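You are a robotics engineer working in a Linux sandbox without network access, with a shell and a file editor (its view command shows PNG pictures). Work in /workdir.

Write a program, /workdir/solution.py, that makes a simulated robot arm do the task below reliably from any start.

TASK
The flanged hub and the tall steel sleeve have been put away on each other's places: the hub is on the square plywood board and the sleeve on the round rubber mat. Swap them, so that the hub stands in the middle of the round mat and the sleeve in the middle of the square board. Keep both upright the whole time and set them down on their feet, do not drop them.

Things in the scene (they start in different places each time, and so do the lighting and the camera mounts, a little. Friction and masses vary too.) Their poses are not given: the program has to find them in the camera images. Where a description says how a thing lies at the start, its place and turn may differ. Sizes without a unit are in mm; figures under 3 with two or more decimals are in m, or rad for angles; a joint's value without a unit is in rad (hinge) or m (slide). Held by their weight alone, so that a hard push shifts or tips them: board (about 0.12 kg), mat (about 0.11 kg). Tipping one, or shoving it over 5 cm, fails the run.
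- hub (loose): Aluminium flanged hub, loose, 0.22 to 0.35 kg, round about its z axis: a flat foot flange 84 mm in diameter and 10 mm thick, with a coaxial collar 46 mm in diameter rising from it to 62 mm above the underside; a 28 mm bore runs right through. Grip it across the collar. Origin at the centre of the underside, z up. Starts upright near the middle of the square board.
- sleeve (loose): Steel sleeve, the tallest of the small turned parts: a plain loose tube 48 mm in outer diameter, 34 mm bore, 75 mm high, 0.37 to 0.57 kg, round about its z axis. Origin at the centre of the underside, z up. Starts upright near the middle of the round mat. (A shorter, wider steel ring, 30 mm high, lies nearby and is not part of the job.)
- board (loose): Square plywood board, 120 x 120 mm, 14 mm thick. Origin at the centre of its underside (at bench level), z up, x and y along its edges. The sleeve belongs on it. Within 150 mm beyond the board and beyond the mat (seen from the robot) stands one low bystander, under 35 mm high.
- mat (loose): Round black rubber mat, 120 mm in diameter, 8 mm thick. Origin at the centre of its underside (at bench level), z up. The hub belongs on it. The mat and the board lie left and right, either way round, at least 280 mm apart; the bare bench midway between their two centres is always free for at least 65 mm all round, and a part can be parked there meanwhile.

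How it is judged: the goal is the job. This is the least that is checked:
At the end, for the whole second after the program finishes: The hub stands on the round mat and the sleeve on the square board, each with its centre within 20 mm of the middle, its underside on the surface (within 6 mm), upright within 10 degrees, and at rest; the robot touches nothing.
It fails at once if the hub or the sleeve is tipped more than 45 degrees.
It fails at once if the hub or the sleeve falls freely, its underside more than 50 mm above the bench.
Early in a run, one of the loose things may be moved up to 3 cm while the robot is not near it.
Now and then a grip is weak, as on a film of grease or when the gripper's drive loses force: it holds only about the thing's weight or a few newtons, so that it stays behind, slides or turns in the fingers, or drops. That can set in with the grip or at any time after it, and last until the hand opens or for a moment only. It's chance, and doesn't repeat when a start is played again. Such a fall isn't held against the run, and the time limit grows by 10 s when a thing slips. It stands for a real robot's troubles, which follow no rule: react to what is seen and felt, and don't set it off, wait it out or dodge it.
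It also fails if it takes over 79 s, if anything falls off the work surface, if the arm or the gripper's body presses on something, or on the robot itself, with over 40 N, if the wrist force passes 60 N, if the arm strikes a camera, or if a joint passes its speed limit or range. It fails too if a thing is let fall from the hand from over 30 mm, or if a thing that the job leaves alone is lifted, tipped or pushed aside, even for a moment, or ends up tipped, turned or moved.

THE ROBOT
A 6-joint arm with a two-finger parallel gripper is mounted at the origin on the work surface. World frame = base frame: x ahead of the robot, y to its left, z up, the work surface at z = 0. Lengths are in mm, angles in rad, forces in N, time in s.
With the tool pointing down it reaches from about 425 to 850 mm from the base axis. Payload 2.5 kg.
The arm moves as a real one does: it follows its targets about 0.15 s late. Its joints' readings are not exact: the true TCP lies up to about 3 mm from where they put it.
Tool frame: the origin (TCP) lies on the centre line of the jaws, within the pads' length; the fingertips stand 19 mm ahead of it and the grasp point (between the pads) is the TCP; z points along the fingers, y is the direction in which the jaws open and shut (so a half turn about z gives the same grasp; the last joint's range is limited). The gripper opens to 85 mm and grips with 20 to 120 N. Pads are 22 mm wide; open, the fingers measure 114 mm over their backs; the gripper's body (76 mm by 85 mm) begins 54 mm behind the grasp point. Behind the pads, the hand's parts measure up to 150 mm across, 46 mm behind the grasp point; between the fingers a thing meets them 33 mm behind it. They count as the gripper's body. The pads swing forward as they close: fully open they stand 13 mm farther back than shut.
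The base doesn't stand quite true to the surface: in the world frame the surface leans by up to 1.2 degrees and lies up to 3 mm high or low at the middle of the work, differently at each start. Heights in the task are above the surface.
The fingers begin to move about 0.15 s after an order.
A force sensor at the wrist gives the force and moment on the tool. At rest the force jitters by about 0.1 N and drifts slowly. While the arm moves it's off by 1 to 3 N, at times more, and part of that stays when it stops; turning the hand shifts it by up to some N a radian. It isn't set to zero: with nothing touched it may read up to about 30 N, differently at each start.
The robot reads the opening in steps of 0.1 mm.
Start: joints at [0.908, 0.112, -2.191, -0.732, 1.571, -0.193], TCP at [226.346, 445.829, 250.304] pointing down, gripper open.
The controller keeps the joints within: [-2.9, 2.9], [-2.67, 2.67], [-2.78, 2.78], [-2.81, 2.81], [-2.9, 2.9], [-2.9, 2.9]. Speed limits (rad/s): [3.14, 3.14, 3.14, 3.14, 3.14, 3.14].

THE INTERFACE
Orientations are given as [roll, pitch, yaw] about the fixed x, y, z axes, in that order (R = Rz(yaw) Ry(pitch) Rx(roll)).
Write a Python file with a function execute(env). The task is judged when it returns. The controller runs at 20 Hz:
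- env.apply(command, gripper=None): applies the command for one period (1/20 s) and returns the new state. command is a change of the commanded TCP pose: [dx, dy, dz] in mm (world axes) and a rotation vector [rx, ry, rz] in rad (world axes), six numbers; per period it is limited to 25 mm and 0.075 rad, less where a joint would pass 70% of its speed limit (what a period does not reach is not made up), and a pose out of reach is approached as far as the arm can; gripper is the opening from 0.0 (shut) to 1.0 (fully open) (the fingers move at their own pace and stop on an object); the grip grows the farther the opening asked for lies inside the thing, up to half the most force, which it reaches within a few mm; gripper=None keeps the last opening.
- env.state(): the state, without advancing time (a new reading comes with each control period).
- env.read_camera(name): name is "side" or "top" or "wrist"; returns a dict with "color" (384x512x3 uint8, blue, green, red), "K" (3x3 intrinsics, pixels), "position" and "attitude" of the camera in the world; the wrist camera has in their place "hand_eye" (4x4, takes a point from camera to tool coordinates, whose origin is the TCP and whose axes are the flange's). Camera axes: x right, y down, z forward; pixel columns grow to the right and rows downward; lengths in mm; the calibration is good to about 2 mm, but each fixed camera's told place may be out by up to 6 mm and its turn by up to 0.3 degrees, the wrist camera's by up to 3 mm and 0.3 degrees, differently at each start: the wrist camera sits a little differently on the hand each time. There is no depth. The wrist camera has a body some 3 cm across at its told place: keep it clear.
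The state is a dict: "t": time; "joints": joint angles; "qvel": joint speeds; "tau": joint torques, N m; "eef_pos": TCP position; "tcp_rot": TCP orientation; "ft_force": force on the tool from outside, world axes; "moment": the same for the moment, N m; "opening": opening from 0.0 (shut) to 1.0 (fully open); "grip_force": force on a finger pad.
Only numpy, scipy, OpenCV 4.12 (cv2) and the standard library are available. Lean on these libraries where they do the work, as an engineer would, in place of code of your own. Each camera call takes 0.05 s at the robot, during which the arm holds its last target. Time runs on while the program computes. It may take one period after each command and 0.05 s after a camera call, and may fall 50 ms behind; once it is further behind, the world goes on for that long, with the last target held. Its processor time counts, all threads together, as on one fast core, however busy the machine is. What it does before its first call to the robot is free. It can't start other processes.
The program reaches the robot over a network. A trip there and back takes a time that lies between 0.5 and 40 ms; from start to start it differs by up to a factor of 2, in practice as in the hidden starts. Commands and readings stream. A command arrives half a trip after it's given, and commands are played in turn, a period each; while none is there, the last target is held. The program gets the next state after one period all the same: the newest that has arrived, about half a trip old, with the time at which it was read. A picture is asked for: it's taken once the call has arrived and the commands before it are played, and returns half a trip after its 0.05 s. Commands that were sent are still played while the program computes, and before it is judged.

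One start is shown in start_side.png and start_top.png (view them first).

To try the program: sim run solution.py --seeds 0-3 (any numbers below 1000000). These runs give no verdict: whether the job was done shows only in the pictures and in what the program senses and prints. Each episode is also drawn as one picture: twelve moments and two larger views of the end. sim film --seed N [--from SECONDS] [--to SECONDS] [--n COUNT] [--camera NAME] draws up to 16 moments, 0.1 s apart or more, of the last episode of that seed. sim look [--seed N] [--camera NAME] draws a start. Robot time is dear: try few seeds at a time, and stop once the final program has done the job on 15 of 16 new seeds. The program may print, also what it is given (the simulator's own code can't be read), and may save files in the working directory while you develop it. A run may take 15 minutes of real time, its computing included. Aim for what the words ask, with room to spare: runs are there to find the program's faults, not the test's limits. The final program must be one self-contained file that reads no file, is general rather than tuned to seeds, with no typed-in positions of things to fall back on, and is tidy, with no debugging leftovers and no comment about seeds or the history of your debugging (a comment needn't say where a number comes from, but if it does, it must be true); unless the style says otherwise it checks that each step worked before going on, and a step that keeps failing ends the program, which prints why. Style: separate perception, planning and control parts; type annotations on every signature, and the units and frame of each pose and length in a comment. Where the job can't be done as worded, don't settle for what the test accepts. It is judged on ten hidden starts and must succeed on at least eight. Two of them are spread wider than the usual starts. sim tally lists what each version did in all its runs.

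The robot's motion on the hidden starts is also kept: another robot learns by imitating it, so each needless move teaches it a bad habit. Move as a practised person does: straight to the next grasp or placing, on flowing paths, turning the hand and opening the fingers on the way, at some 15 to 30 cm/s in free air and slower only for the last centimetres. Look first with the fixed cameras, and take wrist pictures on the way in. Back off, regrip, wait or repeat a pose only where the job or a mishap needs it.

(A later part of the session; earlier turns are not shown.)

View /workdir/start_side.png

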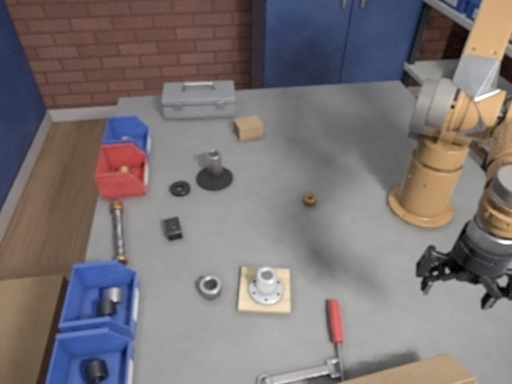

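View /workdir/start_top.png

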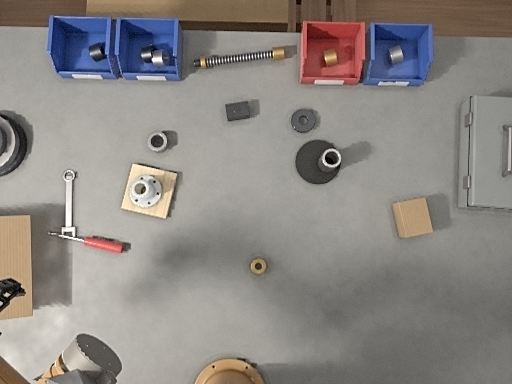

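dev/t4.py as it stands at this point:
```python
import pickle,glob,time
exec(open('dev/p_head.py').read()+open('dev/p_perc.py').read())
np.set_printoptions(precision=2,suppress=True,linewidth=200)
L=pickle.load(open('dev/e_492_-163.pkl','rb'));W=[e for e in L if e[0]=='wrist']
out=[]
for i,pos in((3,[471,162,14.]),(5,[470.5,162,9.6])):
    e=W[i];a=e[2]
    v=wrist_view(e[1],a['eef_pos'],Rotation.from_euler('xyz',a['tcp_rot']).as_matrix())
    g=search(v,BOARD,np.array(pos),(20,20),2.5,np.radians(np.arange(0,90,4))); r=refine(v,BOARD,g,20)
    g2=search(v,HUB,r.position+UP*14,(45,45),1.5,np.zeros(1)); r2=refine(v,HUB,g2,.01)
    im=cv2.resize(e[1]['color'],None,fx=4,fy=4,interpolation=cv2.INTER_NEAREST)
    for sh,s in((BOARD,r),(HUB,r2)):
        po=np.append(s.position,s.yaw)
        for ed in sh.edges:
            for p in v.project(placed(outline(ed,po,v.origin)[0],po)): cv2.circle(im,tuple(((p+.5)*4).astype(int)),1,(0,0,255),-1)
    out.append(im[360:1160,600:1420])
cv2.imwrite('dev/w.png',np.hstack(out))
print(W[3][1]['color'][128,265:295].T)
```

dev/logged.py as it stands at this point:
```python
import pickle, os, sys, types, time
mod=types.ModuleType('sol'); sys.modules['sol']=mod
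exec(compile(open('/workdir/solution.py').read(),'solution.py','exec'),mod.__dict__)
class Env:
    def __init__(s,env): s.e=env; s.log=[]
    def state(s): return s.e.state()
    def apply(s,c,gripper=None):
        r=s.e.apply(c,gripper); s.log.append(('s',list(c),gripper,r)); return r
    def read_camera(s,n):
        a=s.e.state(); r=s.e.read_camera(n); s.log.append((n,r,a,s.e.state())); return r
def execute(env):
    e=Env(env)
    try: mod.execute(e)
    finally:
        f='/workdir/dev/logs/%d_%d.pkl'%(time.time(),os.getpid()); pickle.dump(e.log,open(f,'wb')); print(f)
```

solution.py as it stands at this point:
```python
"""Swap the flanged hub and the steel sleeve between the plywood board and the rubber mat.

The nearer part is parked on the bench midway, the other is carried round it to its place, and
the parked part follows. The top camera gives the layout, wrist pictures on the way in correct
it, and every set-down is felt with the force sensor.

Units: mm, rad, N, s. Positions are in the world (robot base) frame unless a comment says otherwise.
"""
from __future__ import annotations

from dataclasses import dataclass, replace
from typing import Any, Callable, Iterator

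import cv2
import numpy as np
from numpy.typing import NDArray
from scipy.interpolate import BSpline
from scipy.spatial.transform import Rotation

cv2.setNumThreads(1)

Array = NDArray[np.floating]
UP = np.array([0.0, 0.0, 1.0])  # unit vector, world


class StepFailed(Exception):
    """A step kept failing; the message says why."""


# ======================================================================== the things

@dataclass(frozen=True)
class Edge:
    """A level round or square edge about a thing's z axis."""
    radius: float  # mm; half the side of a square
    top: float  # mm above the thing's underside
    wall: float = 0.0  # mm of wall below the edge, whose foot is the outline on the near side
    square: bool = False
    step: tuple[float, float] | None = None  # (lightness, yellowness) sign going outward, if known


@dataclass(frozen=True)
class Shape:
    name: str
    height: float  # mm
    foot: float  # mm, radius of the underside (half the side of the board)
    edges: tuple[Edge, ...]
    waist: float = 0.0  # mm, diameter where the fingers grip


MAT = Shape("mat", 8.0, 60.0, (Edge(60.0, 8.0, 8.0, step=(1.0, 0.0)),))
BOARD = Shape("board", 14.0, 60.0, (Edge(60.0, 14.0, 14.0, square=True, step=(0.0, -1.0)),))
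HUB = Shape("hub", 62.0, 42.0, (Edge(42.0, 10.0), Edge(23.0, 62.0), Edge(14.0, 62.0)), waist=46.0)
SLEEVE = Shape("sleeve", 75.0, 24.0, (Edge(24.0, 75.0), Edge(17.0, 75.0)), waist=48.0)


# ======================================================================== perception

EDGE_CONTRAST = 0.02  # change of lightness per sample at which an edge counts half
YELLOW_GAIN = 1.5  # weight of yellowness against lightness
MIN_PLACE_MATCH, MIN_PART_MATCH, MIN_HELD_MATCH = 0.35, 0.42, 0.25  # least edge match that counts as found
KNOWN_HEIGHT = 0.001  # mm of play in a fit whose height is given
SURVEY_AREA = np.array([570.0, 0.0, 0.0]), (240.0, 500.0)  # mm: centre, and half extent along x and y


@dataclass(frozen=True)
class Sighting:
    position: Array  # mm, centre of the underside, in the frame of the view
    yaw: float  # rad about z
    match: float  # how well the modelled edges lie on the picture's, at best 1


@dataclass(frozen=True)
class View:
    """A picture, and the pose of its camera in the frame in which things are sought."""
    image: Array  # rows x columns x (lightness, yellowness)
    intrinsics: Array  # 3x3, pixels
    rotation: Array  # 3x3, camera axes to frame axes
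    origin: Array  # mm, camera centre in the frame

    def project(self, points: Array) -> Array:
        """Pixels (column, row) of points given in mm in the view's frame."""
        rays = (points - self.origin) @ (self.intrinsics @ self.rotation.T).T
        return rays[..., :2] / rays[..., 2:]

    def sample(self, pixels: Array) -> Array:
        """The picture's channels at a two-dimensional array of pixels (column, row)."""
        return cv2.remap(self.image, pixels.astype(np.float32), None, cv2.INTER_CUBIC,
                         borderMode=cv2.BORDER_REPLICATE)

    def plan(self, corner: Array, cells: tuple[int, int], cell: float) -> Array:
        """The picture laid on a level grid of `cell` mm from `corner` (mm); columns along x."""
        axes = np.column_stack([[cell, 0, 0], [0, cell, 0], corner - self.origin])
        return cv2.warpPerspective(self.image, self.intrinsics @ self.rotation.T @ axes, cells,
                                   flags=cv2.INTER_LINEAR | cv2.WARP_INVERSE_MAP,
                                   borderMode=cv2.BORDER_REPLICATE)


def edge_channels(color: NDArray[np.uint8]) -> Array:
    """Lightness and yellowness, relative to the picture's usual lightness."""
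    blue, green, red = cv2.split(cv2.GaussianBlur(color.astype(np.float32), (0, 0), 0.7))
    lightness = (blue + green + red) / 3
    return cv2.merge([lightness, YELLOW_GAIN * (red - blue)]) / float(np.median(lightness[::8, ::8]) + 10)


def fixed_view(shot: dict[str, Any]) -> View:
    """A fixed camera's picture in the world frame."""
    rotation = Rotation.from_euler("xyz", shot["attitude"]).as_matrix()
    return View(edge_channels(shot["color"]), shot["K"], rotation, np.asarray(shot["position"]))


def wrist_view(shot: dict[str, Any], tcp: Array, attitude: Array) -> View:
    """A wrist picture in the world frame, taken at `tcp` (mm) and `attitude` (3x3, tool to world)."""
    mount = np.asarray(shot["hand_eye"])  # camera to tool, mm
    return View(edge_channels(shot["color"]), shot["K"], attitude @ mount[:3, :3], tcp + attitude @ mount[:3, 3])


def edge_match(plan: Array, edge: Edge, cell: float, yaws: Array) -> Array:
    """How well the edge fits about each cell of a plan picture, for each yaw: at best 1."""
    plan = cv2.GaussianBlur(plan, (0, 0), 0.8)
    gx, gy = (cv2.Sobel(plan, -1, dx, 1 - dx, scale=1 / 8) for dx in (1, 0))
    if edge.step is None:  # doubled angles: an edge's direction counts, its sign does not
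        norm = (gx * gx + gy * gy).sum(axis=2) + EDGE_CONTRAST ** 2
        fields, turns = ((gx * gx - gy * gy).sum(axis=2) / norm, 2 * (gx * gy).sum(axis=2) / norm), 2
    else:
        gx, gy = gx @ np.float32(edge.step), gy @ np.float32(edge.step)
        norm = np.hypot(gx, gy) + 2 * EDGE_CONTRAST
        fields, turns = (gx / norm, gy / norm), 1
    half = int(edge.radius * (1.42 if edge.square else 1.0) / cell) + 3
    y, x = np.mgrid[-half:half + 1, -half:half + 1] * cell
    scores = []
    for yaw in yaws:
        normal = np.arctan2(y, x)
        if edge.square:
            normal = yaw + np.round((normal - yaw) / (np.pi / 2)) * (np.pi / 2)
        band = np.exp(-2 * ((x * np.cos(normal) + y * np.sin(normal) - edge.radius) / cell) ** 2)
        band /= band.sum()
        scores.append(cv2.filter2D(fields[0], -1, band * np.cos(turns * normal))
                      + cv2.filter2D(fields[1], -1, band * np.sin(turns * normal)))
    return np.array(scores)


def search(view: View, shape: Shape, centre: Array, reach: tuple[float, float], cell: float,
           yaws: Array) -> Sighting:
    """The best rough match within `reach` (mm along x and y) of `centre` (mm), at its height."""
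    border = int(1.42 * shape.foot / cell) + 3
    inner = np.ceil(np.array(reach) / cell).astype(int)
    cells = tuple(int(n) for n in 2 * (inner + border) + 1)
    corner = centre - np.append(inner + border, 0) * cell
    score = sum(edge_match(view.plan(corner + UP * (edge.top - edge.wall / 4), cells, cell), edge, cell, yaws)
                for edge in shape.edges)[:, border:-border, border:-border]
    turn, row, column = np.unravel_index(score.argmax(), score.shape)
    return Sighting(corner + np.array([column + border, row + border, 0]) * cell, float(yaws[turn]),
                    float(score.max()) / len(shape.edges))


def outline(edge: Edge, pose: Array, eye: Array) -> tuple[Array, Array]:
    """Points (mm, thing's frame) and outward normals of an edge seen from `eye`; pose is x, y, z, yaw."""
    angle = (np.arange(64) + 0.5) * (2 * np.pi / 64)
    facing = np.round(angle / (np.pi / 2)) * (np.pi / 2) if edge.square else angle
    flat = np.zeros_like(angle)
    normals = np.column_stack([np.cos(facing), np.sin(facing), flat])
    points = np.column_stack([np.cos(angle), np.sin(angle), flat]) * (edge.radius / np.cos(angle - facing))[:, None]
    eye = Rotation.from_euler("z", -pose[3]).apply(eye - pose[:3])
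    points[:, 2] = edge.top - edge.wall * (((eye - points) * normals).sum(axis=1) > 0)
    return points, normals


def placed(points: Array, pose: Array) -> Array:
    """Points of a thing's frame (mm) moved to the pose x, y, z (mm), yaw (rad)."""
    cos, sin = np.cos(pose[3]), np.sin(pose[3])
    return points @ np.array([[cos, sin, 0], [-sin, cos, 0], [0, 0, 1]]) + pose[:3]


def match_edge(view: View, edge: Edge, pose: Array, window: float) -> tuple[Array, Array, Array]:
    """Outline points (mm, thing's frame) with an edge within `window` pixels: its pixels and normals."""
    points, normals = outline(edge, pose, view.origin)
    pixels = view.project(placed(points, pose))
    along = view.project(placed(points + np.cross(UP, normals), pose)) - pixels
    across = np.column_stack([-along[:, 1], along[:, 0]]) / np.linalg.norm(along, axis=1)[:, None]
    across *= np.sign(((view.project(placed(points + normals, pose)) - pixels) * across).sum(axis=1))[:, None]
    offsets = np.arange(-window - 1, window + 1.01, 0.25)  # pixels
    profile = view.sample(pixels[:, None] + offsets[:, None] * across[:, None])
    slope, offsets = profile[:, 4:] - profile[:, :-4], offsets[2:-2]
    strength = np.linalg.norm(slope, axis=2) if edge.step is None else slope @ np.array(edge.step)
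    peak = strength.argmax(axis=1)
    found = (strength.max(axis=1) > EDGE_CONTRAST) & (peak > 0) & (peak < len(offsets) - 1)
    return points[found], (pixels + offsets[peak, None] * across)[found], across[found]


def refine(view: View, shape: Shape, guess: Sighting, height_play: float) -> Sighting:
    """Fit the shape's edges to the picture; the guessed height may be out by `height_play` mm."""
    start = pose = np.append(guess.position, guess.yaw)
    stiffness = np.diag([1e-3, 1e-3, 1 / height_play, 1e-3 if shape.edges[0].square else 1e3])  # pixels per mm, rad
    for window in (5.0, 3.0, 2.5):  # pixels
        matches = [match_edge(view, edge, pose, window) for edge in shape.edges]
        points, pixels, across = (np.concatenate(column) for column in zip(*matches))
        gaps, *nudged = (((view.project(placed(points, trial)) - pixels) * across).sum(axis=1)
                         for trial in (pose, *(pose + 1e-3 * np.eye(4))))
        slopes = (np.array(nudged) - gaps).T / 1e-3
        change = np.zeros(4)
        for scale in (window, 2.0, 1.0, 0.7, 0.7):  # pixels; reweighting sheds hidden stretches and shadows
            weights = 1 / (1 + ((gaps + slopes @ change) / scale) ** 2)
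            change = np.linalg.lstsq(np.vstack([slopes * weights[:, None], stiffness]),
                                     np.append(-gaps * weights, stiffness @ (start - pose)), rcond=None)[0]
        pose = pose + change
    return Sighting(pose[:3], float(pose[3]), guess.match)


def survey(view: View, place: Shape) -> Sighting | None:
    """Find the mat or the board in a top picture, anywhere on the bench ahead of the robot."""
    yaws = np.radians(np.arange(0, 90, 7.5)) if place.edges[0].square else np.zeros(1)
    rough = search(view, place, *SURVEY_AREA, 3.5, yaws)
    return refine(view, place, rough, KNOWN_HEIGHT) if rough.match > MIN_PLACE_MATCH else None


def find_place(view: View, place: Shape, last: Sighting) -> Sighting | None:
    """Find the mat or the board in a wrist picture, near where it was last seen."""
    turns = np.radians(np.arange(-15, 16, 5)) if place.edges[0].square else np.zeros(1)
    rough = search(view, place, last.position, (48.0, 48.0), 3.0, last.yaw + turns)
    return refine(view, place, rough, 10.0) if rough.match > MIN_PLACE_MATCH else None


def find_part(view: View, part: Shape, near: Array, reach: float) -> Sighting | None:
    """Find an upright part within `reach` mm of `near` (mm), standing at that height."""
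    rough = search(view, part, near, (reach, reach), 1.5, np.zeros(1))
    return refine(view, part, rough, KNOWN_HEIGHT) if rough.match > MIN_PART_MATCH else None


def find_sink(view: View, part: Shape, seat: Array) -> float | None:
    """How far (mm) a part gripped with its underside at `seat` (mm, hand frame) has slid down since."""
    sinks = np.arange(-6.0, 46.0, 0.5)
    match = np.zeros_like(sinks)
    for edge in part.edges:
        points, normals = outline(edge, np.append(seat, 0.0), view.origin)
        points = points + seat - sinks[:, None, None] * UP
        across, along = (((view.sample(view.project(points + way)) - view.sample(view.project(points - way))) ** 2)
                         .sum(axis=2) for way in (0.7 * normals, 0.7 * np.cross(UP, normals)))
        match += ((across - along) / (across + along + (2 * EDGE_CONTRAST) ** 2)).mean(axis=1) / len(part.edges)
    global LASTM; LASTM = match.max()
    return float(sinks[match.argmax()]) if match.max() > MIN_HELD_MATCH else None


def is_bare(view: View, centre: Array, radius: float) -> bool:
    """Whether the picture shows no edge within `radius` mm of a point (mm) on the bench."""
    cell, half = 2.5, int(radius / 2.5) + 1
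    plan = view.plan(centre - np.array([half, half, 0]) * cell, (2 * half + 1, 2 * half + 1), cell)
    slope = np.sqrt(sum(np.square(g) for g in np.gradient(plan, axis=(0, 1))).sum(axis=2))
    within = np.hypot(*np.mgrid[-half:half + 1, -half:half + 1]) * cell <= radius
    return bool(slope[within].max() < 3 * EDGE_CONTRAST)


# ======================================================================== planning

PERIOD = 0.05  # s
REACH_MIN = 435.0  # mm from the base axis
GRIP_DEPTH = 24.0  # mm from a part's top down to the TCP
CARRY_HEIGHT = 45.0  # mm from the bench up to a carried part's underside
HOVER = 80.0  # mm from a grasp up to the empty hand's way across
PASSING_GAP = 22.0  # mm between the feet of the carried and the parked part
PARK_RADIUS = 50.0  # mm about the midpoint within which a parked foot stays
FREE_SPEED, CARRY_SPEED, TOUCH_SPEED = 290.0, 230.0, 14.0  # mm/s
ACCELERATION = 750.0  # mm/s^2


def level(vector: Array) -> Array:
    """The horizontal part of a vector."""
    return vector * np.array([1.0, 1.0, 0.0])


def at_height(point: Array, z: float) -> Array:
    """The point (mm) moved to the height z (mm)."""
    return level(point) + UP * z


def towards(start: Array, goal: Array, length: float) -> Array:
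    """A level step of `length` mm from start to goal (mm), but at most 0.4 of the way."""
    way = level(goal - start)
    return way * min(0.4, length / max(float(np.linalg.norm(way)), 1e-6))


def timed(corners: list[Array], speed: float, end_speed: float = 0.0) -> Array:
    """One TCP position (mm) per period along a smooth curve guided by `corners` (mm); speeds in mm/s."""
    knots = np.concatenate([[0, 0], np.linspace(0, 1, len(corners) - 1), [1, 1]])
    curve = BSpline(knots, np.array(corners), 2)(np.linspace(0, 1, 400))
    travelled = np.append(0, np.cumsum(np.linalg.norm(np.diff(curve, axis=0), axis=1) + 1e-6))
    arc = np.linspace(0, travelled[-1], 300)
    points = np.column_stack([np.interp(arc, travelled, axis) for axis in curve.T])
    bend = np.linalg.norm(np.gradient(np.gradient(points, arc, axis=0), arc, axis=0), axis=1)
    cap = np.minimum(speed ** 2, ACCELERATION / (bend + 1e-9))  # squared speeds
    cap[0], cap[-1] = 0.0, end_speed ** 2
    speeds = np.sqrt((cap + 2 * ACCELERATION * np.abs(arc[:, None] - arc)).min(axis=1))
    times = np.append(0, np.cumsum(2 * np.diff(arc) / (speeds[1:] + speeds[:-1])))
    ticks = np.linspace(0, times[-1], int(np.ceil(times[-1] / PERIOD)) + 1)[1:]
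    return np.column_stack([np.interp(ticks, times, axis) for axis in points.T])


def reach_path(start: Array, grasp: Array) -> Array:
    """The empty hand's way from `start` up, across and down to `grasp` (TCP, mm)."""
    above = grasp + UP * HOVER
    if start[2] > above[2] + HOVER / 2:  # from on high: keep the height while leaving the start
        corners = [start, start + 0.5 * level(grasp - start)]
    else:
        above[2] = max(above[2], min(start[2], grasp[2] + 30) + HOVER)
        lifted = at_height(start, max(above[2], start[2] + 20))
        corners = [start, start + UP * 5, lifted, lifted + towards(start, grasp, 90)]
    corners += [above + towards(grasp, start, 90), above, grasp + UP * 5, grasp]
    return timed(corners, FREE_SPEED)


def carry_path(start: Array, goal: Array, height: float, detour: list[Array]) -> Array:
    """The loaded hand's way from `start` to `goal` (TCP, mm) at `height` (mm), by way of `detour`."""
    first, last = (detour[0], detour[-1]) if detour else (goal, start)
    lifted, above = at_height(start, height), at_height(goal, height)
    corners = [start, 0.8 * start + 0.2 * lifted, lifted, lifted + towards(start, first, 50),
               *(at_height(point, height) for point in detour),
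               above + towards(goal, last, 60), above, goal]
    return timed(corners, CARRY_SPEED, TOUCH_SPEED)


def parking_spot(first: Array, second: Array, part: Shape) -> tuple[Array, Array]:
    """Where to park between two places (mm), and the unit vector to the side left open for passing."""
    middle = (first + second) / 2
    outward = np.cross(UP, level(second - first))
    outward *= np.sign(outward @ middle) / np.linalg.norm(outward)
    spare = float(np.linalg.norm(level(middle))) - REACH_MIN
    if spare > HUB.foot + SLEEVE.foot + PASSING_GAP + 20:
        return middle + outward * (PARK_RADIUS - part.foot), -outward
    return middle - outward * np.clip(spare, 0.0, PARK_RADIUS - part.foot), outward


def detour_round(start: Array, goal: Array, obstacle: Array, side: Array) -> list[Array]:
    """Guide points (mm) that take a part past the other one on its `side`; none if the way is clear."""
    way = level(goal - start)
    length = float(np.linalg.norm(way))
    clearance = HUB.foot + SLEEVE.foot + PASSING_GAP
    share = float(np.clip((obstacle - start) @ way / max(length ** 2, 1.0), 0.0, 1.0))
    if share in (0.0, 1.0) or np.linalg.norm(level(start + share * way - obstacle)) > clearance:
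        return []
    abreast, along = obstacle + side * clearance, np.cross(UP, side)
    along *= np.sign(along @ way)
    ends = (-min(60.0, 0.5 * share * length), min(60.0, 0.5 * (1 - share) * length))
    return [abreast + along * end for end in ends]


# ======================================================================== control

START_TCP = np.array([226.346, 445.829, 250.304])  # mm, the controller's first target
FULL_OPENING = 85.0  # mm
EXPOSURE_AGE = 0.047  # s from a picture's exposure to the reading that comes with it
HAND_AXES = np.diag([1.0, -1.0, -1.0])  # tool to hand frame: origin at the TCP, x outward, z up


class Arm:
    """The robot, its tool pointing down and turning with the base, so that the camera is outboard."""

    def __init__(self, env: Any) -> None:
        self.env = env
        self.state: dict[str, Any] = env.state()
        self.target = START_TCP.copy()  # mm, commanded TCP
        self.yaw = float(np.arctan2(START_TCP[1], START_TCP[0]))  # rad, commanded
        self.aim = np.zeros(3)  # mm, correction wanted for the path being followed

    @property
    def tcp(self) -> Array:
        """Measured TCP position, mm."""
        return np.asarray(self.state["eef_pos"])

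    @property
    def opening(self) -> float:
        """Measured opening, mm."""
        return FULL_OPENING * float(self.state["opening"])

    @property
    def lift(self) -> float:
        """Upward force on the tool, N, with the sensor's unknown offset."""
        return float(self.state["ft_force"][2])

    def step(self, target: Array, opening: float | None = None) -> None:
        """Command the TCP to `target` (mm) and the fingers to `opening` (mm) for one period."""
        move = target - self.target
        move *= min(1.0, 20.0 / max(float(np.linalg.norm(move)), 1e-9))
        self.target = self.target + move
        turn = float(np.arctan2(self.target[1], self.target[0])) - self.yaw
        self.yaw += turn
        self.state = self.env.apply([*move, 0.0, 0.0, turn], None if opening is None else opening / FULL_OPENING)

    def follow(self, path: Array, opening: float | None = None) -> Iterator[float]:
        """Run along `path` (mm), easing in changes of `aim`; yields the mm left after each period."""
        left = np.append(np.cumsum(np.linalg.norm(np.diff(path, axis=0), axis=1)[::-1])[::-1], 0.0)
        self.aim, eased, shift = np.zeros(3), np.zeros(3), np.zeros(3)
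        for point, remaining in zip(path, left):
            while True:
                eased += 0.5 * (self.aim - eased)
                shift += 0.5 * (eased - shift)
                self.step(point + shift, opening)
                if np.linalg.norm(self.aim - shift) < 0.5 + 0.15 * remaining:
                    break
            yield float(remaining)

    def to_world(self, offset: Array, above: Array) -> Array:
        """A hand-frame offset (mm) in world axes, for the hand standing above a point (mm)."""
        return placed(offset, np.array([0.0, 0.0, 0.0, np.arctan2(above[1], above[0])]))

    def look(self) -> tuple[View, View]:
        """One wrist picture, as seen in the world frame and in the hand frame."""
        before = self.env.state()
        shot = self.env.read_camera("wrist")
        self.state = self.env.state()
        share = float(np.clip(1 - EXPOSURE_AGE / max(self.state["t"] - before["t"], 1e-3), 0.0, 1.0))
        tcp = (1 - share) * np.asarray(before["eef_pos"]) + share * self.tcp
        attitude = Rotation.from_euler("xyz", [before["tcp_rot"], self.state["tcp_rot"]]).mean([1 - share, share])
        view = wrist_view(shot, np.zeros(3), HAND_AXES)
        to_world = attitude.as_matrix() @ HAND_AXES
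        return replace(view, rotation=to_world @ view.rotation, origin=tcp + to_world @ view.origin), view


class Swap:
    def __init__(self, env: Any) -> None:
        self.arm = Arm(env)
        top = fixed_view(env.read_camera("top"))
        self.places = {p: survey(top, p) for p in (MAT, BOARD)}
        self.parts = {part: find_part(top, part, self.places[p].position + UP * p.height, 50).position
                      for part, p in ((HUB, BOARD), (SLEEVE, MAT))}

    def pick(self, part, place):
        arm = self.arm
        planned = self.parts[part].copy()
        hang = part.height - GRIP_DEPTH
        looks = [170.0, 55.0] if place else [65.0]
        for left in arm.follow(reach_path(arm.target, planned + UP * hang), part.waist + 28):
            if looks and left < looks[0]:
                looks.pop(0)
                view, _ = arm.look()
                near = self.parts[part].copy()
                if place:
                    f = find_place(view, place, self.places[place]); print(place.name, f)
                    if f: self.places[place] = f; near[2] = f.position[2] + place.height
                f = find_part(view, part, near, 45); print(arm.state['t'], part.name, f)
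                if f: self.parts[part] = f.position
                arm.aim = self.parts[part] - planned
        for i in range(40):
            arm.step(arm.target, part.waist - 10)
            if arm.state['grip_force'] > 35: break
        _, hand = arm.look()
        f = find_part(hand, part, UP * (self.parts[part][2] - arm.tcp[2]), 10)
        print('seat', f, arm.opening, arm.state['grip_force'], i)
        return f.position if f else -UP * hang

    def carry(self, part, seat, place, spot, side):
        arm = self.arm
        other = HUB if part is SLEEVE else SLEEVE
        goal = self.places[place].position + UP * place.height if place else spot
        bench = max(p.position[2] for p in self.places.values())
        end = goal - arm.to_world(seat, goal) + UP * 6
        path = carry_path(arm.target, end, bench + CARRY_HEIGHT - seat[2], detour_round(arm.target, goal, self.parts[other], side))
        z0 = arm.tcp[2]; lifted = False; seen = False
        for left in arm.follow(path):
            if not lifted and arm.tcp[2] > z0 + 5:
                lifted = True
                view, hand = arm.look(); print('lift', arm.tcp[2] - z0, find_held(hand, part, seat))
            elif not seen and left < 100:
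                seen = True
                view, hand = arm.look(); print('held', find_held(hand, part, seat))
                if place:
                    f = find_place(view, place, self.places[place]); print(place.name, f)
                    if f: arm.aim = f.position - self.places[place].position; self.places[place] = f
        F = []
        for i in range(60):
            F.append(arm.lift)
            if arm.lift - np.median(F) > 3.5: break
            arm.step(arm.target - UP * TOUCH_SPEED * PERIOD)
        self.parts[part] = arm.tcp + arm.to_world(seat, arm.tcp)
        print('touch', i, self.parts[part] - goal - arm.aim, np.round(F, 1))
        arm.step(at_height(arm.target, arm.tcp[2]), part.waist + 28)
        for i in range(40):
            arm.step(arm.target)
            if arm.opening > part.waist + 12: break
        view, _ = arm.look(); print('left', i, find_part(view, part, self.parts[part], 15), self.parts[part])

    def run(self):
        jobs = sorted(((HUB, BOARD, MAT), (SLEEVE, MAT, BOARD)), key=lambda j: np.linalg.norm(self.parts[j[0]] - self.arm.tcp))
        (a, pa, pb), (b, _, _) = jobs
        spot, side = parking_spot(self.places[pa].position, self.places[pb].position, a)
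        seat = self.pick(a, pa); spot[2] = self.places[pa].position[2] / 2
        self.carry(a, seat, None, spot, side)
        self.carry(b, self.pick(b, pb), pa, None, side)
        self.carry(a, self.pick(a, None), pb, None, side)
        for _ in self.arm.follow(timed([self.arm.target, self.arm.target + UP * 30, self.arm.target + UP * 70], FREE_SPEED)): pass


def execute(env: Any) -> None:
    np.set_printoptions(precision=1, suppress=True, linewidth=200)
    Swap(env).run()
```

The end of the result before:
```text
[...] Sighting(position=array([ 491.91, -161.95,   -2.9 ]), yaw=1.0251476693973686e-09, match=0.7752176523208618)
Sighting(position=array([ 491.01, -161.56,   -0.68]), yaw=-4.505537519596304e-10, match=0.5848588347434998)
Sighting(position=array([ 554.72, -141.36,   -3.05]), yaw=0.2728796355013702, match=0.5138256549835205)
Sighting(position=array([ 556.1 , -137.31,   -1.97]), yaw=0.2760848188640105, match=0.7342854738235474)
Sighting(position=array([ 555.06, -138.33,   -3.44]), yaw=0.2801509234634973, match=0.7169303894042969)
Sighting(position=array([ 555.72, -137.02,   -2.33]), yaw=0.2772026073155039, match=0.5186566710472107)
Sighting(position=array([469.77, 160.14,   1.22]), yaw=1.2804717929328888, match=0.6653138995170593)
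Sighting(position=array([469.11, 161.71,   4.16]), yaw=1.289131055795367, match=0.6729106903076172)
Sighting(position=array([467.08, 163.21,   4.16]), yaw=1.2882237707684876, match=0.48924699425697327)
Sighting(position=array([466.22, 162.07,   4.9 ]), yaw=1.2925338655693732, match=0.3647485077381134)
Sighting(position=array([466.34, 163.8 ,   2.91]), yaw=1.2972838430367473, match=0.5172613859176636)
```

```bash
cd /workdir; python3 - <<'E'
h=open('dev/p_head.py').read()
h=h[:h.index('MAT = Shape')]+'''# The edges are those a camera sees: chamfers and blur put them up to 1 mm off the nominal sizes.
MAT = Shape("mat", 8.0, 60.0, (Edge(59.5, 8.0, 8.0, step=(1.0, 0.0)),))
BOARD = Shape("board", 14.0, 60.0, (Edge(60.2, 14.0, 14.0, square=True, step=(0.0, -1.0)),))
HUB = Shape("hub", 62.0, 42.0, (Edge(41.5, 9.5), Edge(22.0, 61.5), Edge(14.7, 61.5)), waist=46.0)
SLEEVE = Shape("sleeve", 75.0, 24.0, (Edge(23.2, 74.5), Edge(17.5, 74.5)), waist=48.0)
OTHER = {HUB: SLEEVE, SLEEVE: HUB}
STARTS_ON = {HUB: BOARD, SLEEVE: MAT}
BELONGS_ON = {HUB: MAT, SLEEVE: BOARD}


def level(vector: Array) -> Array:
    """The horizontal part of a vector."""
    return vector * np.array([1.0, 1.0, 0.0])


def apart(first: Array, second: Array) -> float:
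    """Horizontal distance (mm) between two points (mm)."""
    return float(np.linalg.norm(level(first - second)))


def at_height(point: Array, z: float) -> Array:
    """The point (mm) moved to the height z (mm)."""
    return level(point) + UP * z

'''
h=h.replace("Any, Callable, Iterator","Any, Iterator")
h=h.replace('''class StepFailed(Exception):
    """A step kept failing; the message says why."""
''','''class Mishap(Exception):
    """A step went wrong and left the hand empty; the part has to be found again."""


class StepFailed(Exception):
    """A step kept failing; the message says why."""
''').replace("    height: float  # mm\n","    height: float  # mm above the underside\n").replace('''class Shape:
''','''class Shape:
    """A part, or a place on which a part stands."""
''')
p=open('dev/p_perc.py').read().replace("    global LASTM; LASTM = match.max()\n","")
p=p.replace("0.35, 0.42, 0.25","0.38, 0.36, 0.28")
p=p.replace('''def wrist_view(shot: dict[str, Any], tcp: Array, attitude: Array) -> View:
    """A wrist picture in the world frame, taken at `tcp` (mm) and `attitude` (3x3, tool to world)."""
    mount = np.asarray(shot["hand_eye"])  # camera to tool, mm
    return View(edge_channels(shot["color"]), shot["K"], attitude @ mount[:3, :3], tcp + attitude @ mount[:3, 3])
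''','''def wrist_views(shot: dict[str, Any], tcp: Array, attitude: Array) -> tuple[View, View]:
    """A wrist picture taken at `tcp` (mm), `attitude` (3x3, tool to world): in the world and the hand frame."""
    image, mount = edge_channels(shot["color"]), np.asarray(shot["hand_eye"])  # mount: camera to tool, mm
    return (View(image, shot["K"], attitude @ mount[:3, :3], tcp + attitude @ mount[:3, 3]),
            View(image, shot["K"], HAND_AXES @ mount[:3, :3], HAND_AXES @ mount[:3, 3]))
''')
p=p.replace("SURVEY_AREA = np","HAND_AXES = np.diag([1.0, -1.0, -1.0])  # tool to hand frame: origin at the TCP, x outward, z up\nSURVEY_AREA = np")
h=h.replace("dataclass, replace","dataclass")
p+='''

class Scene:
    """What is known of the bench: where the places lie and the parts stand."""

    def __init__(self, overview: View) -> None:
        self.overview = overview
        self.places: dict[Shape, Sighting] = {}
        self.parts: dict[Shape, Array] = {}  # mm, centre of the underside
        for part, place in STARTS_ON.items():
            seen = survey(overview, place)
            if seen is None:
                raise StepFailed(f"the {place.name} is not to be seen")
            self.places[place] = seen
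            standing = find_part(overview, part, self.top_of(place), place.foot)
            if standing is None:
                raise StepFailed(f"the {part.name} is not to be seen on the {place.name}")
            self.parts[part] = standing.position

    def top_of(self, place: Shape) -> Array:
        """The middle (mm) of a place's upper face."""
        return self.places[place].position + UP * place.height

    def bench(self, point: Array) -> float:
        """Height (mm) of the bench under a point (mm), interpolated between the two places."""
        mat, board = self.places[MAT].position, self.places[BOARD].position
        share = level(point - mat) @ (board - mat) / apart(mat, board) ** 2
        return float(mat[2] + share * (board[2] - mat[2]))

    def beyond(self, place: Shape, point: Array) -> float:
        """How far (mm) a point (mm) lies outside a place's edge; negative within."""
        seen = self.places[place]
        offset = Rotation.from_euler("z", -seen.yaw).apply(point - seen.position)[:2]
        return float(np.linalg.norm(offset, np.inf if place.edges[0].square else 2)) - place.foot

    def grounded(self, point: Array) -> Array:
        """The point (mm) moved to the surface under it: mat, board or bench."""
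        tops = [self.top_of(place)[2] for place in self.places if self.beyond(place, point) < 0]
        return at_height(point, tops[0] if tops else self.bench(point))

    def can_stand(self, part: Shape, point: Array) -> bool:
        """Whether a part set down at a point (mm) would stand flat and clear of everything."""
        if apart(point, self.parts[OTHER[part]]) < HUB.foot + SLEEVE.foot + 12:
            return False
        outside = min(self.beyond(place, point) for place in self.places)
        return outside < -22 or (outside > part.foot + 6
                                 and is_bare(self.overview, self.grounded(point), part.foot + 12))

    def update_place(self, view: View, place: Shape) -> None:
        """Take a place's pose from a wrist picture, if it shows there."""
        self.places[place] = find_place(view, place, self.places[place]) or self.places[place]

    def update_part(self, view: View, part: Shape) -> bool:
        """Take the pose of a part, and of the place under it, from a wrist picture; False if unseen."""
        near = self.parts[part]
        for place in self.places:
            if self.beyond(place, near) < 0:
                self.update_place(view, place)
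                near = at_height(near, self.top_of(place)[2])
        seen = find_part(view, part, near, 48.0)
        if seen is not None:
            self.parts[part] = seen.position
        return seen is not None

    def recover_part(self, view: View, part: Shape, reach: float) -> bool:
        """Seek a part on every surface within `reach` mm of where it was lost; False if unseen."""
        lost = self.parts[part]
        heights = [self.top_of(place)[2] for place in self.places if self.beyond(place, lost) < reach]
        sightings = [find_part(view, part, at_height(lost, z), reach) for z in (self.bench(lost), *heights)]
        sightings = [seen for seen in sightings if seen is not None and seen.match > MIN_STRAY_MATCH
                     and apart(seen.position, self.parts[OTHER[part]]) > HUB.foot]
        if not sightings:
            return False
        best = max(sightings, key=lambda seen: seen.match)
        self.parts[part] = (find_part(view, part, self.grounded(best.position), 12.0) or best).position
        return True
'''
p=p.replace("KNOWN_HEIGHT = ","MIN_STRAY_MATCH = 0.45  # the same for a part sought far and wide\nKNOWN_HEIGHT = ")
r=open('dev/p_rest.py').read()
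plan=r[:r.index('# ======================================================================== control')]
plan=plan[:plan.index('def level(')]+plan[plan.index('def towards('):]
plan=plan.replace("290.0, 230.0, 14.0","290.0, 230.0, 18.0").replace("CARRY_HEIGHT = 45.0","CARRY_HEIGHT = 46.0")
plan=plan[:plan.index('def reach_path')]+'''def reach_path(start: Array, grasp: Array) -> Array:
    """The empty hand's way from `start` up, across and down to `grasp` (TCP, mm)."""
    if apart(start, grasp) < 8:
        return timed([start, at_height(grasp, (start[2] + grasp[2]) / 2), grasp], FREE_SPEED)
    above = grasp + UP * HOVER
    if start[2] > above[2] - 10:  # already clear of the parts: keep the height while leaving the start
        corners = [start, start + 0.5 * level(grasp - start)]
    else:
        above[2] = max(above[2], start[2] + HOVER)
        lifted = at_height(start, above[2])
        corners = [start, start + UP * 5, lifted, lifted + towards(start, grasp, 90)]
    return timed([*corners, above + towards(grasp, start, 90), above, grasp + UP * 5, grasp], FREE_SPEED)


def rise_path(start: Array, goal: Array) -> Array:
    """The empty hand's way from `start` straight up out of a grasp, then over to `goal` (TCP, mm)."""
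    return timed([start, start + UP * 5, at_height(start, goal[2]), goal], FREE_SPEED)


def carry_path(start: Array, goal: Array, heights: tuple[float, float], detour: list[Array]) -> Array:
    """The loaded hand's way from `start` by `detour` to `goal` (TCP, mm), at `heights` (mm) over the ends."""
    if apart(start, goal) < 15:
        end = at_height(goal, min(goal[2], start[2] - 0.5))
        return timed([start, at_height(end, start[2]), end], CARRY_SPEED / 2, TOUCH_SPEED)
    first, last = (detour[0], detour[-1]) if detour else (goal, start)
    lifted, above = at_height(start, max(heights[0], start[2])), at_height(goal, heights[1])
    corners = [start, 0.8 * start + 0.2 * lifted, lifted, lifted + towards(start, first, 50),
               *(at_height(point, sum(heights) / 2) for point in detour),
               above + towards(goal, last, 60), above, goal]
    return timed(corners, CARRY_SPEED, TOUCH_SPEED)


'''+plan[plan.index('def parking_spot'):].rstrip()+'''


def refuge(scene: Scene, part: Shape, here: Array, route: Array) -> Array:
    """The nearest point (mm) to `here` where a slipping part can stand: there, or on its `route` (mm)."""
    ends = route[[0, -1]]
    for point in sorted([here, *route], key=lambda point: apart(point, here)):
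        if min(apart(point, end) for end in ends) < 10 or scene.can_stand(part, point):
            return scene.grounded(point)
    return scene.grounded(ends[-1])


'''
ctl='''# ======================================================================== control

START_TCP = np.array([226.346, 445.829, 250.304])  # mm, the controller's first target
FULL_OPENING = 85.0  # mm
FINGER_ROOM, SQUEEZE = 28.0, 10.0  # mm of opening over, and under, a part's waist
EXPOSURE_AGE = 0.047  # s from a picture's exposure to the reading that comes with it
FIRM_GRIP, LIMP_GRIP = 55.0, 10.0  # N on a pad: the least of a sound grip, the least worth lifting with
STANDOFF = 5.0  # mm above the surface at which feeling for it begins
ON_TARGET = 10.0  # mm within which a part counts as put in its place
ATTEMPTS = 6  # at moving one part


class Arm:
    """The robot, its tool pointing down and turning with the base, so that the camera is outboard."""

    def __init__(self, env: Any) -> None:
        self.env = env
        self.state: dict[str, Any] = env.state()
        self.target = START_TCP.copy()  # mm, commanded TCP
        self.stride = np.zeros(3)  # mm, the last period's change of target
        self.aim = np.zeros(3)  # mm, correction wanted for the path being followed

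    @property
    def tcp(self) -> Array:
        """Measured TCP position, mm."""
        return np.asarray(self.state["eef_pos"])

    @property
    def opening(self) -> float:
        """Measured opening, mm."""
        return FULL_OPENING * float(self.state["opening"])

    @property
    def pad_force(self) -> float:
        """Force on a finger pad, N."""
        return float(self.state["grip_force"])

    @property
    def up_force(self) -> float:
        """Upward force on the tool, N, with the sensor's unknown offset."""
        return float(self.state["ft_force"][2])

    def step(self, target: Array, opening: float | None = None) -> None:
        """Command the TCP towards `target` (mm) and the fingers to `opening` (mm) for one period."""
        move = target - self.target
        self.stride = move * min(1.0, 20.0 / max(float(np.linalg.norm(move)), 1e-9))
        before, self.target = self.target, self.target + self.stride
        turn = np.arctan2(self.target[1], self.target[0]) - np.arctan2(before[1], before[0])
        self.state = self.env.apply([*self.stride, 0.0, 0.0, turn],
                                    None if opening is None else opening / FULL_OPENING)

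    def follow(self, path: Array, opening: float | None = None) -> Iterator[float]:
        """Run along `path` (mm), easing in changes of `aim`; yields the mm left after each point."""
        left = np.append(np.cumsum(np.linalg.norm(np.diff(path, axis=0), axis=1)[::-1])[::-1], 0.0)
        self.aim, eased, shift = np.zeros(3), np.zeros(3), np.zeros(3)
        for point, remaining in zip(path, left):
            while True:
                eased += 0.5 * (self.aim - eased)
                shift += 0.5 * (eased - shift)
                self.step(point + shift, opening)
                opening = None
                if np.linalg.norm(self.aim - shift) < 1.0 + 0.2 * remaining:
                    break
            yield float(remaining)

    def run(self, path: Array) -> None:
        """Run along `path` (mm) to its end."""
        for _ in self.follow(path):
            pass

    def brake(self, opening: float | None = None) -> None:
        """Stop within three periods, the fingers going to `opening` (mm)."""
        for share in (0.6, 0.4, 0.0):
            self.step(self.target + share * self.stride, opening)

    def open_to(self, opening: float) -> None:
        """Open the fingers to `opening` (mm), waiting only until they are well on their way."""
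        for _ in range(30):
            if self.opening > opening - FINGER_ROOM / 2:
                return
            self.step(self.target, opening)
        raise StepFailed("the fingers do not open")

    def look(self) -> tuple[View, View]:
        """One wrist picture, in the world frame and in the hand frame."""
        before = self.env.state()
        shot = self.env.read_camera("wrist")
        self.state = self.env.state()
        share = float(np.clip(1 - EXPOSURE_AGE / max(self.state["t"] - before["t"], 1e-3), 0.0, 1.0))
        tcp = (1 - share) * np.asarray(before["eef_pos"]) + share * self.tcp
        attitude = Rotation.from_euler("xyz", [before["tcp_rot"], self.state["tcp_rot"]]).mean([1 - share, share])
        return wrist_views(shot, tcp, attitude.as_matrix())


@dataclass
class Grip:
    """A part in the hand."""
    part: Shape
    seat: Array  # mm, hand frame: the part's underside when the fingers closed
    width: float  # mm, opening when the fingers closed
    empty_force: float  # N, upward force reading without the part
    seen_force: float  # N on a pad at the last picture of the part
    sink: float = 0.0  # mm the part has slid down since the fingers closed
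    sliding: bool = False  # whether it slid between the last two pictures

    def offset(self, above: Array) -> Array:
        """From the TCP to the part's underside (mm, world axes), with the hand above a point (mm)."""
        return Rotation.from_euler("z", np.arctan2(above[1], above[0])).apply(self.seat) - UP * self.sink

    def in_doubt(self, pad_force: float, periods_unseen: int) -> bool:
        """Whether the feel of the grip (N on a pad) calls for a picture of the part."""
        changed = self.sliding or abs(pad_force - self.seen_force) > 4.0
        return (changed and periods_unseen >= 2) or (pad_force < FIRM_GRIP and periods_unseen >= 10)

    def giving_way(self, pad_force: float) -> bool:
        """Whether the part will not last the way: it is sliding out, or hangs by the fingertips."""
        return self.sink > 24.0 or (self.sliding and self.sink > (5.0 if pad_force < FIRM_GRIP else 14.0))


class Swap:
    """The job, step by step."""

    def __init__(self, arm: Arm, scene: Scene) -> None:
        self.arm, self.scene = arm, scene
        self.first = min(scene.parts, key=lambda part: apart(scene.parts[part], arm.tcp))
        self.parking, self.side = parking_spot(scene.top_of(MAT), scene.top_of(BOARD), self.first)  # mm; unit

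    def run(self) -> None:
        """Park the nearer part, bring the other to its place, then the parked one, and draw back."""
        second = OTHER[self.first]
        self.move(self.first, None)
        self.move(second, BELONGS_ON[second])
        self.move(self.first, BELONGS_ON[self.first])
        self.arm.run(rise_path(self.arm.target, self.arm.target + UP * HOVER))

    def goal(self, place: Shape | None) -> Array:
        """Where a part's underside is to go (mm): the middle of a place, or the parking spot for None."""
        return self.scene.grounded(self.parking) if place is None else self.scene.top_of(place)

    def move(self, part: Shape, place: Shape | None) -> None:
        """Bring a part to a place (None: the parking spot), until it is seen standing there."""
        for _ in range(ATTEMPTS):
            try:
                self.reach_for(part)
                grip = self.grip(part)
                if grip is None:
                    trouble = f"the grip on the {part.name} was limp"
                else:
                    slipped = self.carry(grip, place)
                    self.set_down(grip)
                    trouble = f"the {part.name} {'slipped' if slipped else 'stood off its mark'}"
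            except Mishap as mishap:
                trouble = str(mishap)
                self.find_again(part)
            if apart(self.scene.parts[part], self.goal(place)) < ON_TARGET:
                return
            print(f"{self.arm.state['t']:.1f} s: {trouble}")
        raise StepFailed(f"{ATTEMPTS} tries at moving the {part.name} failed; in the last, {trouble}")

    def reach_for(self, part: Shape) -> None:
        """Bring the open hand round a part, correcting the way by wrist pictures, and start it closing."""
        arm, planned = self.arm, self.scene.parts[part]
        grasp = planned + UP * (part.height - GRIP_DEPTH)
        looks = [170.0, 55.0]  # mm before the grasp
        if min(self.scene.beyond(place, planned) for place in self.scene.places) > 0:
            del looks[0]  # a part on the bare bench was seen there only just now
        seen = apart(arm.target, grasp) < 8
        if seen:
            looks.clear()
        for left in arm.follow(reach_path(arm.target, grasp), part.waist + FINGER_ROOM):
            if looks and left < looks[0]:
                looks = [mark for mark in looks if mark <= left]
                seen |= self.scene.update_part(arm.look()[0], part)
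                if not (seen or looks):
                    arm.brake()
                    raise Mishap(f"the {part.name} was not where it had been seen")
                arm.aim = self.scene.parts[part] - planned

    def grip(self, part: Shape) -> Grip | None:
        """Close on a part and see how it sits; None, with the fingers open again, if the grip is limp."""
        arm, forces = self.arm, []
        for _ in range(16):
            arm.step(arm.target, part.waist - SQUEEZE)
            if arm.opening > part.waist + 6:
                forces.append(arm.up_force)
            elif arm.pad_force > LIMP_GRIP:
                break
        hand, width, force = arm.look()[1], arm.opening, arm.pad_force
        if abs(width - part.waist) > 5.0:
            arm.step(arm.target, part.waist + FINGER_ROOM)
            arm.open_to(part.waist + FINGER_ROOM)
            raise Mishap(f"the fingers closed to {width:.0f} mm, not on the {part.name}")
        if force < LIMP_GRIP:
            arm.open_to(part.waist + FINGER_ROOM)
            return None
        seat = UP * (self.scene.parts[part][2] - arm.tcp[2])
        seen = find_part(hand, part, seat, 9.0)
        return Grip(part, seen.position if seen else seat, width, float(np.median(forces or arm.up_force)), force)

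    def watch(self, grip: Grip) -> View:
        """Measure how far the part has slid in the fingers; returns the picture in the world frame."""
        world, hand = self.arm.look()
        sink = find_sink(hand, grip.part, grip.seat)
        grip.seen_force = self.arm.pad_force
        if sink is not None:
            grip.sliding, grip.sink = sink > grip.sink + 2.0, sink
        return world

    def check_held(self, grip: Grip) -> None:
        """Stop and open the hand if the fingers have closed on nothing."""
        arm = self.arm
        if arm.opening < grip.width - 3.0:
            self.scene.parts[grip.part] = self.scene.grounded(arm.tcp)
            arm.brake(grip.part.waist + FINGER_ROOM)
            raise Mishap(f"the {grip.part.name} slid out of the fingers")

    def carry(self, grip: Grip, place: Shape | None) -> bool:
        """Bring the part over its goal, or, if it slips, over the nearest safe spot; True if it slipped."""
        path = self.plan_carry(grip, self.goal(place))
        if self.haul(grip, path, place, stop_on_slip=True):
            return False
        self.arm.brake()
        self.check_held(grip)
        self.watch(grip)
        spot = refuge(self.scene, grip.part, self.arm.target, path)
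        self.haul(grip, self.plan_carry(grip, spot + level(grip.offset(spot))), None, stop_on_slip=False)
        return True

    def plan_carry(self, grip: Grip, goal: Array) -> Array:
        """The TCP's path (mm) that brings the part's underside just above `goal` (mm)."""
        start, offset = self.arm.target, grip.offset(goal)
        lift = CARRY_HEIGHT - offset[2]
        detour = detour_round(start, goal, self.scene.parts[OTHER[grip.part]], self.side)
        return carry_path(start, goal - offset + UP * STANDOFF,
                          (self.scene.bench(start) + lift, self.scene.bench(goal) + lift), detour)

    def haul(self, grip: Grip, path: Array, place: Shape | None, stop_on_slip: bool) -> bool:
        """Follow a loaded path (mm), minding the grip and sighting `place` on the way; False if stopped."""
        arm, scene = self.arm, self.scene
        start_height, start_sink, shift = arm.tcp[2], grip.sink, np.zeros(3)  # mm
        lifted, sighted, unseen = False, False, 0
        for left in arm.follow(path):
            self.check_held(grip)
            if left < 40 and arm.stride[2] < 0 and arm.up_force > grip.empty_force + 12.0:
                break  # the surface came early
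            unseen += 1
            lifting = not lifted and arm.tcp[2] > start_height + 5
            nearing = lifted and not sighted and left < 120
            if not (lifting or nearing or grip.in_doubt(arm.pad_force, unseen)):
                continue
            view, unseen = self.watch(grip), 0
            lifted, sighted = lifted or lifting, sighted or nearing
            self.check_held(grip)
            if stop_on_slip and left > 40 and grip.giving_way(arm.pad_force):
                return False
            if nearing and place is not None:
                planned = scene.top_of(place)
                scene.update_place(view, place)
                shift = scene.top_of(place) - planned
            arm.aim = shift + UP * (grip.sink - start_sink)
        return True

    def set_down(self, grip: Grip) -> None:
        """Lower the part until the surface takes its weight, let go, and see that it stands."""
        arm, part, forces = self.arm, grip.part, []
        ground = self.scene.grounded(arm.target)[2]
        while arm.tcp[2] + grip.offset(arm.tcp)[2] > ground - 10.0 and len(forces) < 60:
            forces.append(arm.up_force)
            push = arm.up_force - grip.empty_force
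            if push > 5.0 or (push > -1.0 and arm.up_force > np.median(forces) + 3.0):
                break
            self.check_held(grip)
            arm.step(arm.target - UP * TOUCH_SPEED * PERIOD)
        arm.step(at_height(arm.target, arm.tcp[2]), part.waist + FINGER_ROOM)
        arm.open_to(part.waist + FINGER_ROOM)
        world, hand = arm.look()
        sink = find_sink(hand, part, grip.seat)
        grip.sink = grip.sink if sink is None else sink
        self.scene.parts[part] = arm.tcp + grip.offset(arm.tcp)
        seen = find_part(world, part, self.scene.parts[part], 12.0)
        if seen is None:
            raise Mishap(f"the {part.name} was not seen standing where it was let go")
        self.scene.parts[part] = seen.position

    def find_again(self, part: Shape) -> None:
        """Rise over the spot where a part was last known, and find it."""
        arm, lost = self.arm, self.scene.parts[part]
        for height, reach in ((160.0, 90.0), (240.0, 170.0)):  # mm above the bench, mm around the spot
            arm.run(rise_path(arm.target, at_height(lost, self.scene.bench(lost) + height)))
            if self.scene.recover_part(arm.look()[0], part, reach):
                return
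        raise StepFailed(f"the {part.name} is not to be found standing upright")


def read_scene(env: Any) -> Scene:
    """The layout from the top camera, or failing that from the side camera."""
    try:
        return Scene(fixed_view(env.read_camera("top")))
    except StepFailed:
        return Scene(fixed_view(env.read_camera("side")))


def execute(env: Any) -> None:
    """Do the job, or print why it could not be done."""
    try:
        scene = read_scene(env)
        Swap(Arm(env), scene).run()
        print("Done: the hub stands on the mat and the sleeve on the board.")
    except StepFailed as failure:
        print(f"Stopped: {failure}.")
'''
ctl=ctl.replace("by wrist pictures, and start it closing.","by wrist pictures.")
open('solution.py','w').write(h+p+plan+ctl)
E
cat > dev/logged.py <<'E'
import pickle, os, sys, types, time, numpy as np
mod=types.ModuleType('sol'); sys.modules['sol']=mod
exec(compile(open('/workdir/solution.py').read(),'solution.py','exec'),mod.__dict__)
np.set_printoptions(precision=1,suppress=True,linewidth=200)
class Env:
    def __init__(s,env): s.e=env; s.log=[]
    def state(s): return s.e.state()
    def apply(s,c,gripper=None):
        r=s.e.apply(c,gripper); s.log.append(('s',list(c),gripper,r)); return r
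    def read_camera(s,n):
        a=s.e.state(); r=s.e.read_camera(n); s.log.append((n,r,a,s.e.state())); return r
M={}
def wrap(name):
    f=getattr(mod,name)
    def g(view,shape,*a):
        r=f(view,shape,*a); M.setdefault(name[5:]+':'+shape.name,[]).append(None if r is None else round(r.match,2)); return r
    setattr(mod,name,g)
wrap('find_part');wrap('find_place')
S=mod.Swap; w0,sd0,g0=S.watch,S.set_down,S.grip
W=[]
def watch(s,g):
    r=w0(s,g); W.append('%.1f:%.1f/%d'%(s.arm.state['t'],g.sink,g.seen_force)); return r
def sd(s,g):
    t=s.arm.state['t']; gr=s.scene.grounded(s.arm.target)[2]
    try: sd0(s,g)
    finally:
        p=s.scene.parts[g.part]
        print(' ',g.part.name,'seat',g.seat,' '.join(W),'| down %.2fs dz %.1f sink %.1f off %.1f'%(s.arm.state['t']-t,p[2]-gr,g.sink,min(mod.apart(p,s.goal(q)) for q in (None,mod.MAT,mod.BOARD)))); W.clear()
S.watch,S.set_down=watch,sd
def execute(env,E=Env):
    e=E(env)
    try: mod.execute(e)
    finally:
        print(' ',W,{k:(min([x for x in v if x] or [0]),v.count(None)) for k,v in M.items()})
        f='/workdir/dev/logs/%d_%d.pkl'%(time.time()%100000,os.getpid()); pickle.dump(e.log,open(f,'wb')); print(f)
E
sim run dev/logged.py --seeds 2-5
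```

```text
seed 2: ran (20.82 s, 0.12 s of it while the program computed)
  peaks (forces smoothed over 0.04 s; joint_speed as a share of its limit): {'wrist_N': 19.43, 'joint_speed': 0.27}
  printed:
      hub seat [ -2.7  -0.7 -39.5] 3.3:0.5/61 3.8:0.5/61 | down 0.97s dz -1.2 sink -0.5 off 2.8
      sleeve seat [ -2.4  -0.9 -52.6] 8.3:-0.5/62 9.7:-0.5/62 | down 0.76s dz 1.0 sink -0.5 off 1.0
      hub seat [ -1.9  -0.9 -39.6] 13.8:0.5/12 14.0:6.0/8 14.2:23.5/9 | down 1.37s dz 1.0 sink 12.0 off 3.3
    15.6 s: the hub slipped
      hub seat [ -0.2  -1.  -38.6] 16.7:0.0/63 17.3:0.0/63 | down 0.82s dz 0.5 sink 0.5 off 1.4
    Done: the hub stands on the mat and the sleeve on the board.
      [] {'part:hub': (0.47, 0), 'part:sleeve': (0.57, 0), 'place:board': (0.45, 0), 'place:mat': (0.66, 0)}
    /workdir/dev/logs/21720_8884.pkl
seed 3: ran (18.31 s, 0.12 s of it while the program computed)
  peaks (forces smoothed over 0.04 s; joint_speed as a share of its limit): {'wrist_N': 17.17, 'joint_speed': 0.3}
  printed:
      sleeve seat [ -1.7  -0.7 -52.4] 3.5:0.5/62 4.2:0.5/62 | down 1.01s dz -2.7 sink 0.5 off 1.8
      hub seat [ -1.6  -0.5 -39.4] 8.7:-0.5/61 10.2:0.0/61 | down 0.72s dz 2.5 sink 0.5 off 1.3
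      sleeve seat [ -1.5  -1.  -52.5] 14.4:0.5/62 14.9:0.5/62 | down 0.67s dz 2.1 sink 1.0 off 0.8
    Done: the hub stands on the mat and the sleeve on the board.
      [] {'part:hub': (0.47, 0), 'part:sleeve': (0.53, 0), 'place:mat': (0.45, 0), 'place:board': (0.69, 0)}
    /workdir/dev/logs/21700_8881.pkl
seed 4: ran (19.94 s, 0.12 s of it while the program computed)
  peaks (forces smoothed over 0.04 s; joint_speed as a share of its limit): {'wrist_N': 10.53, 'joint_speed': 0.22}
  printed:
      hub seat [ -2.6  -0.6 -39.3] 3.9:0.0/63 4.5:0.0/63 | down 0.92s dz -3.3 sink 1.5 off 0.9
      sleeve seat [ -1.4  -0.3 -52.6] 9.2:0.0/62 11.0:-0.5/62 | down 0.91s dz -2.5 sink 2.0 off 1.9
      hub seat [ -2.3  -0.7 -39.1] 15.5:1.0/64 16.3:0.5/64 | down 0.96s dz -1.8 sink -0.5 off 2.1
    Done: the hub stands on the mat and the sleeve on the board.
      [] {'part:hub': (0.42, 0), 'part:sleeve': (0.52, 0), 'place:board': (0.68, 0), 'place:mat': (0.6, 0)}
    /workdir/dev/logs/21703_8886.pkl
seed 5: ran (19.75 s, 0.12 s of it while the program computed)
  peaks (forces smoothed over 0.04 s; joint_speed as a share of its limit): {'wrist_N': 14.31, 'joint_speed': 0.27}
  printed:
      sleeve seat [ -2.3  -0.8 -52.7] 3.3:1.0/62 4.2:0.5/62 | down 1.07s dz -5.5 sink 2.5 off 0.4
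      hub seat [ -1.6  -0.9 -39.8] 8.9:0.0/61 10.8:1.0/61 | down 1.11s dz -4.5 sink 0.5 off 1.4
      sleeve seat [ -3.5  -0.4 -53.3] 15.4:0.0/64 16.2:0.0/64 | down 0.82s dz 0.6 sink 0.5 off 1.9
    Done: the hub stands on the mat and the sleeve on the board.
      [] {'part:hub': (0.54, 0), 'part:sleeve': (0.59, 0), 'place:mat': (0.65, 0), 'place:board': (0.59, 0)}
    /workdir/dev/logs/21704_8887.pkl
seed 2 drawn, picture: /workdir/pics/film_21_2.png
seed 3 drawn, picture: /workdir/pics/film_21_3.png
seed 4 drawn, picture: /workdir/pics/film_21_4.png
seed 5 drawn, picture: /workdir/pics/film_21_5.png
4 run
```

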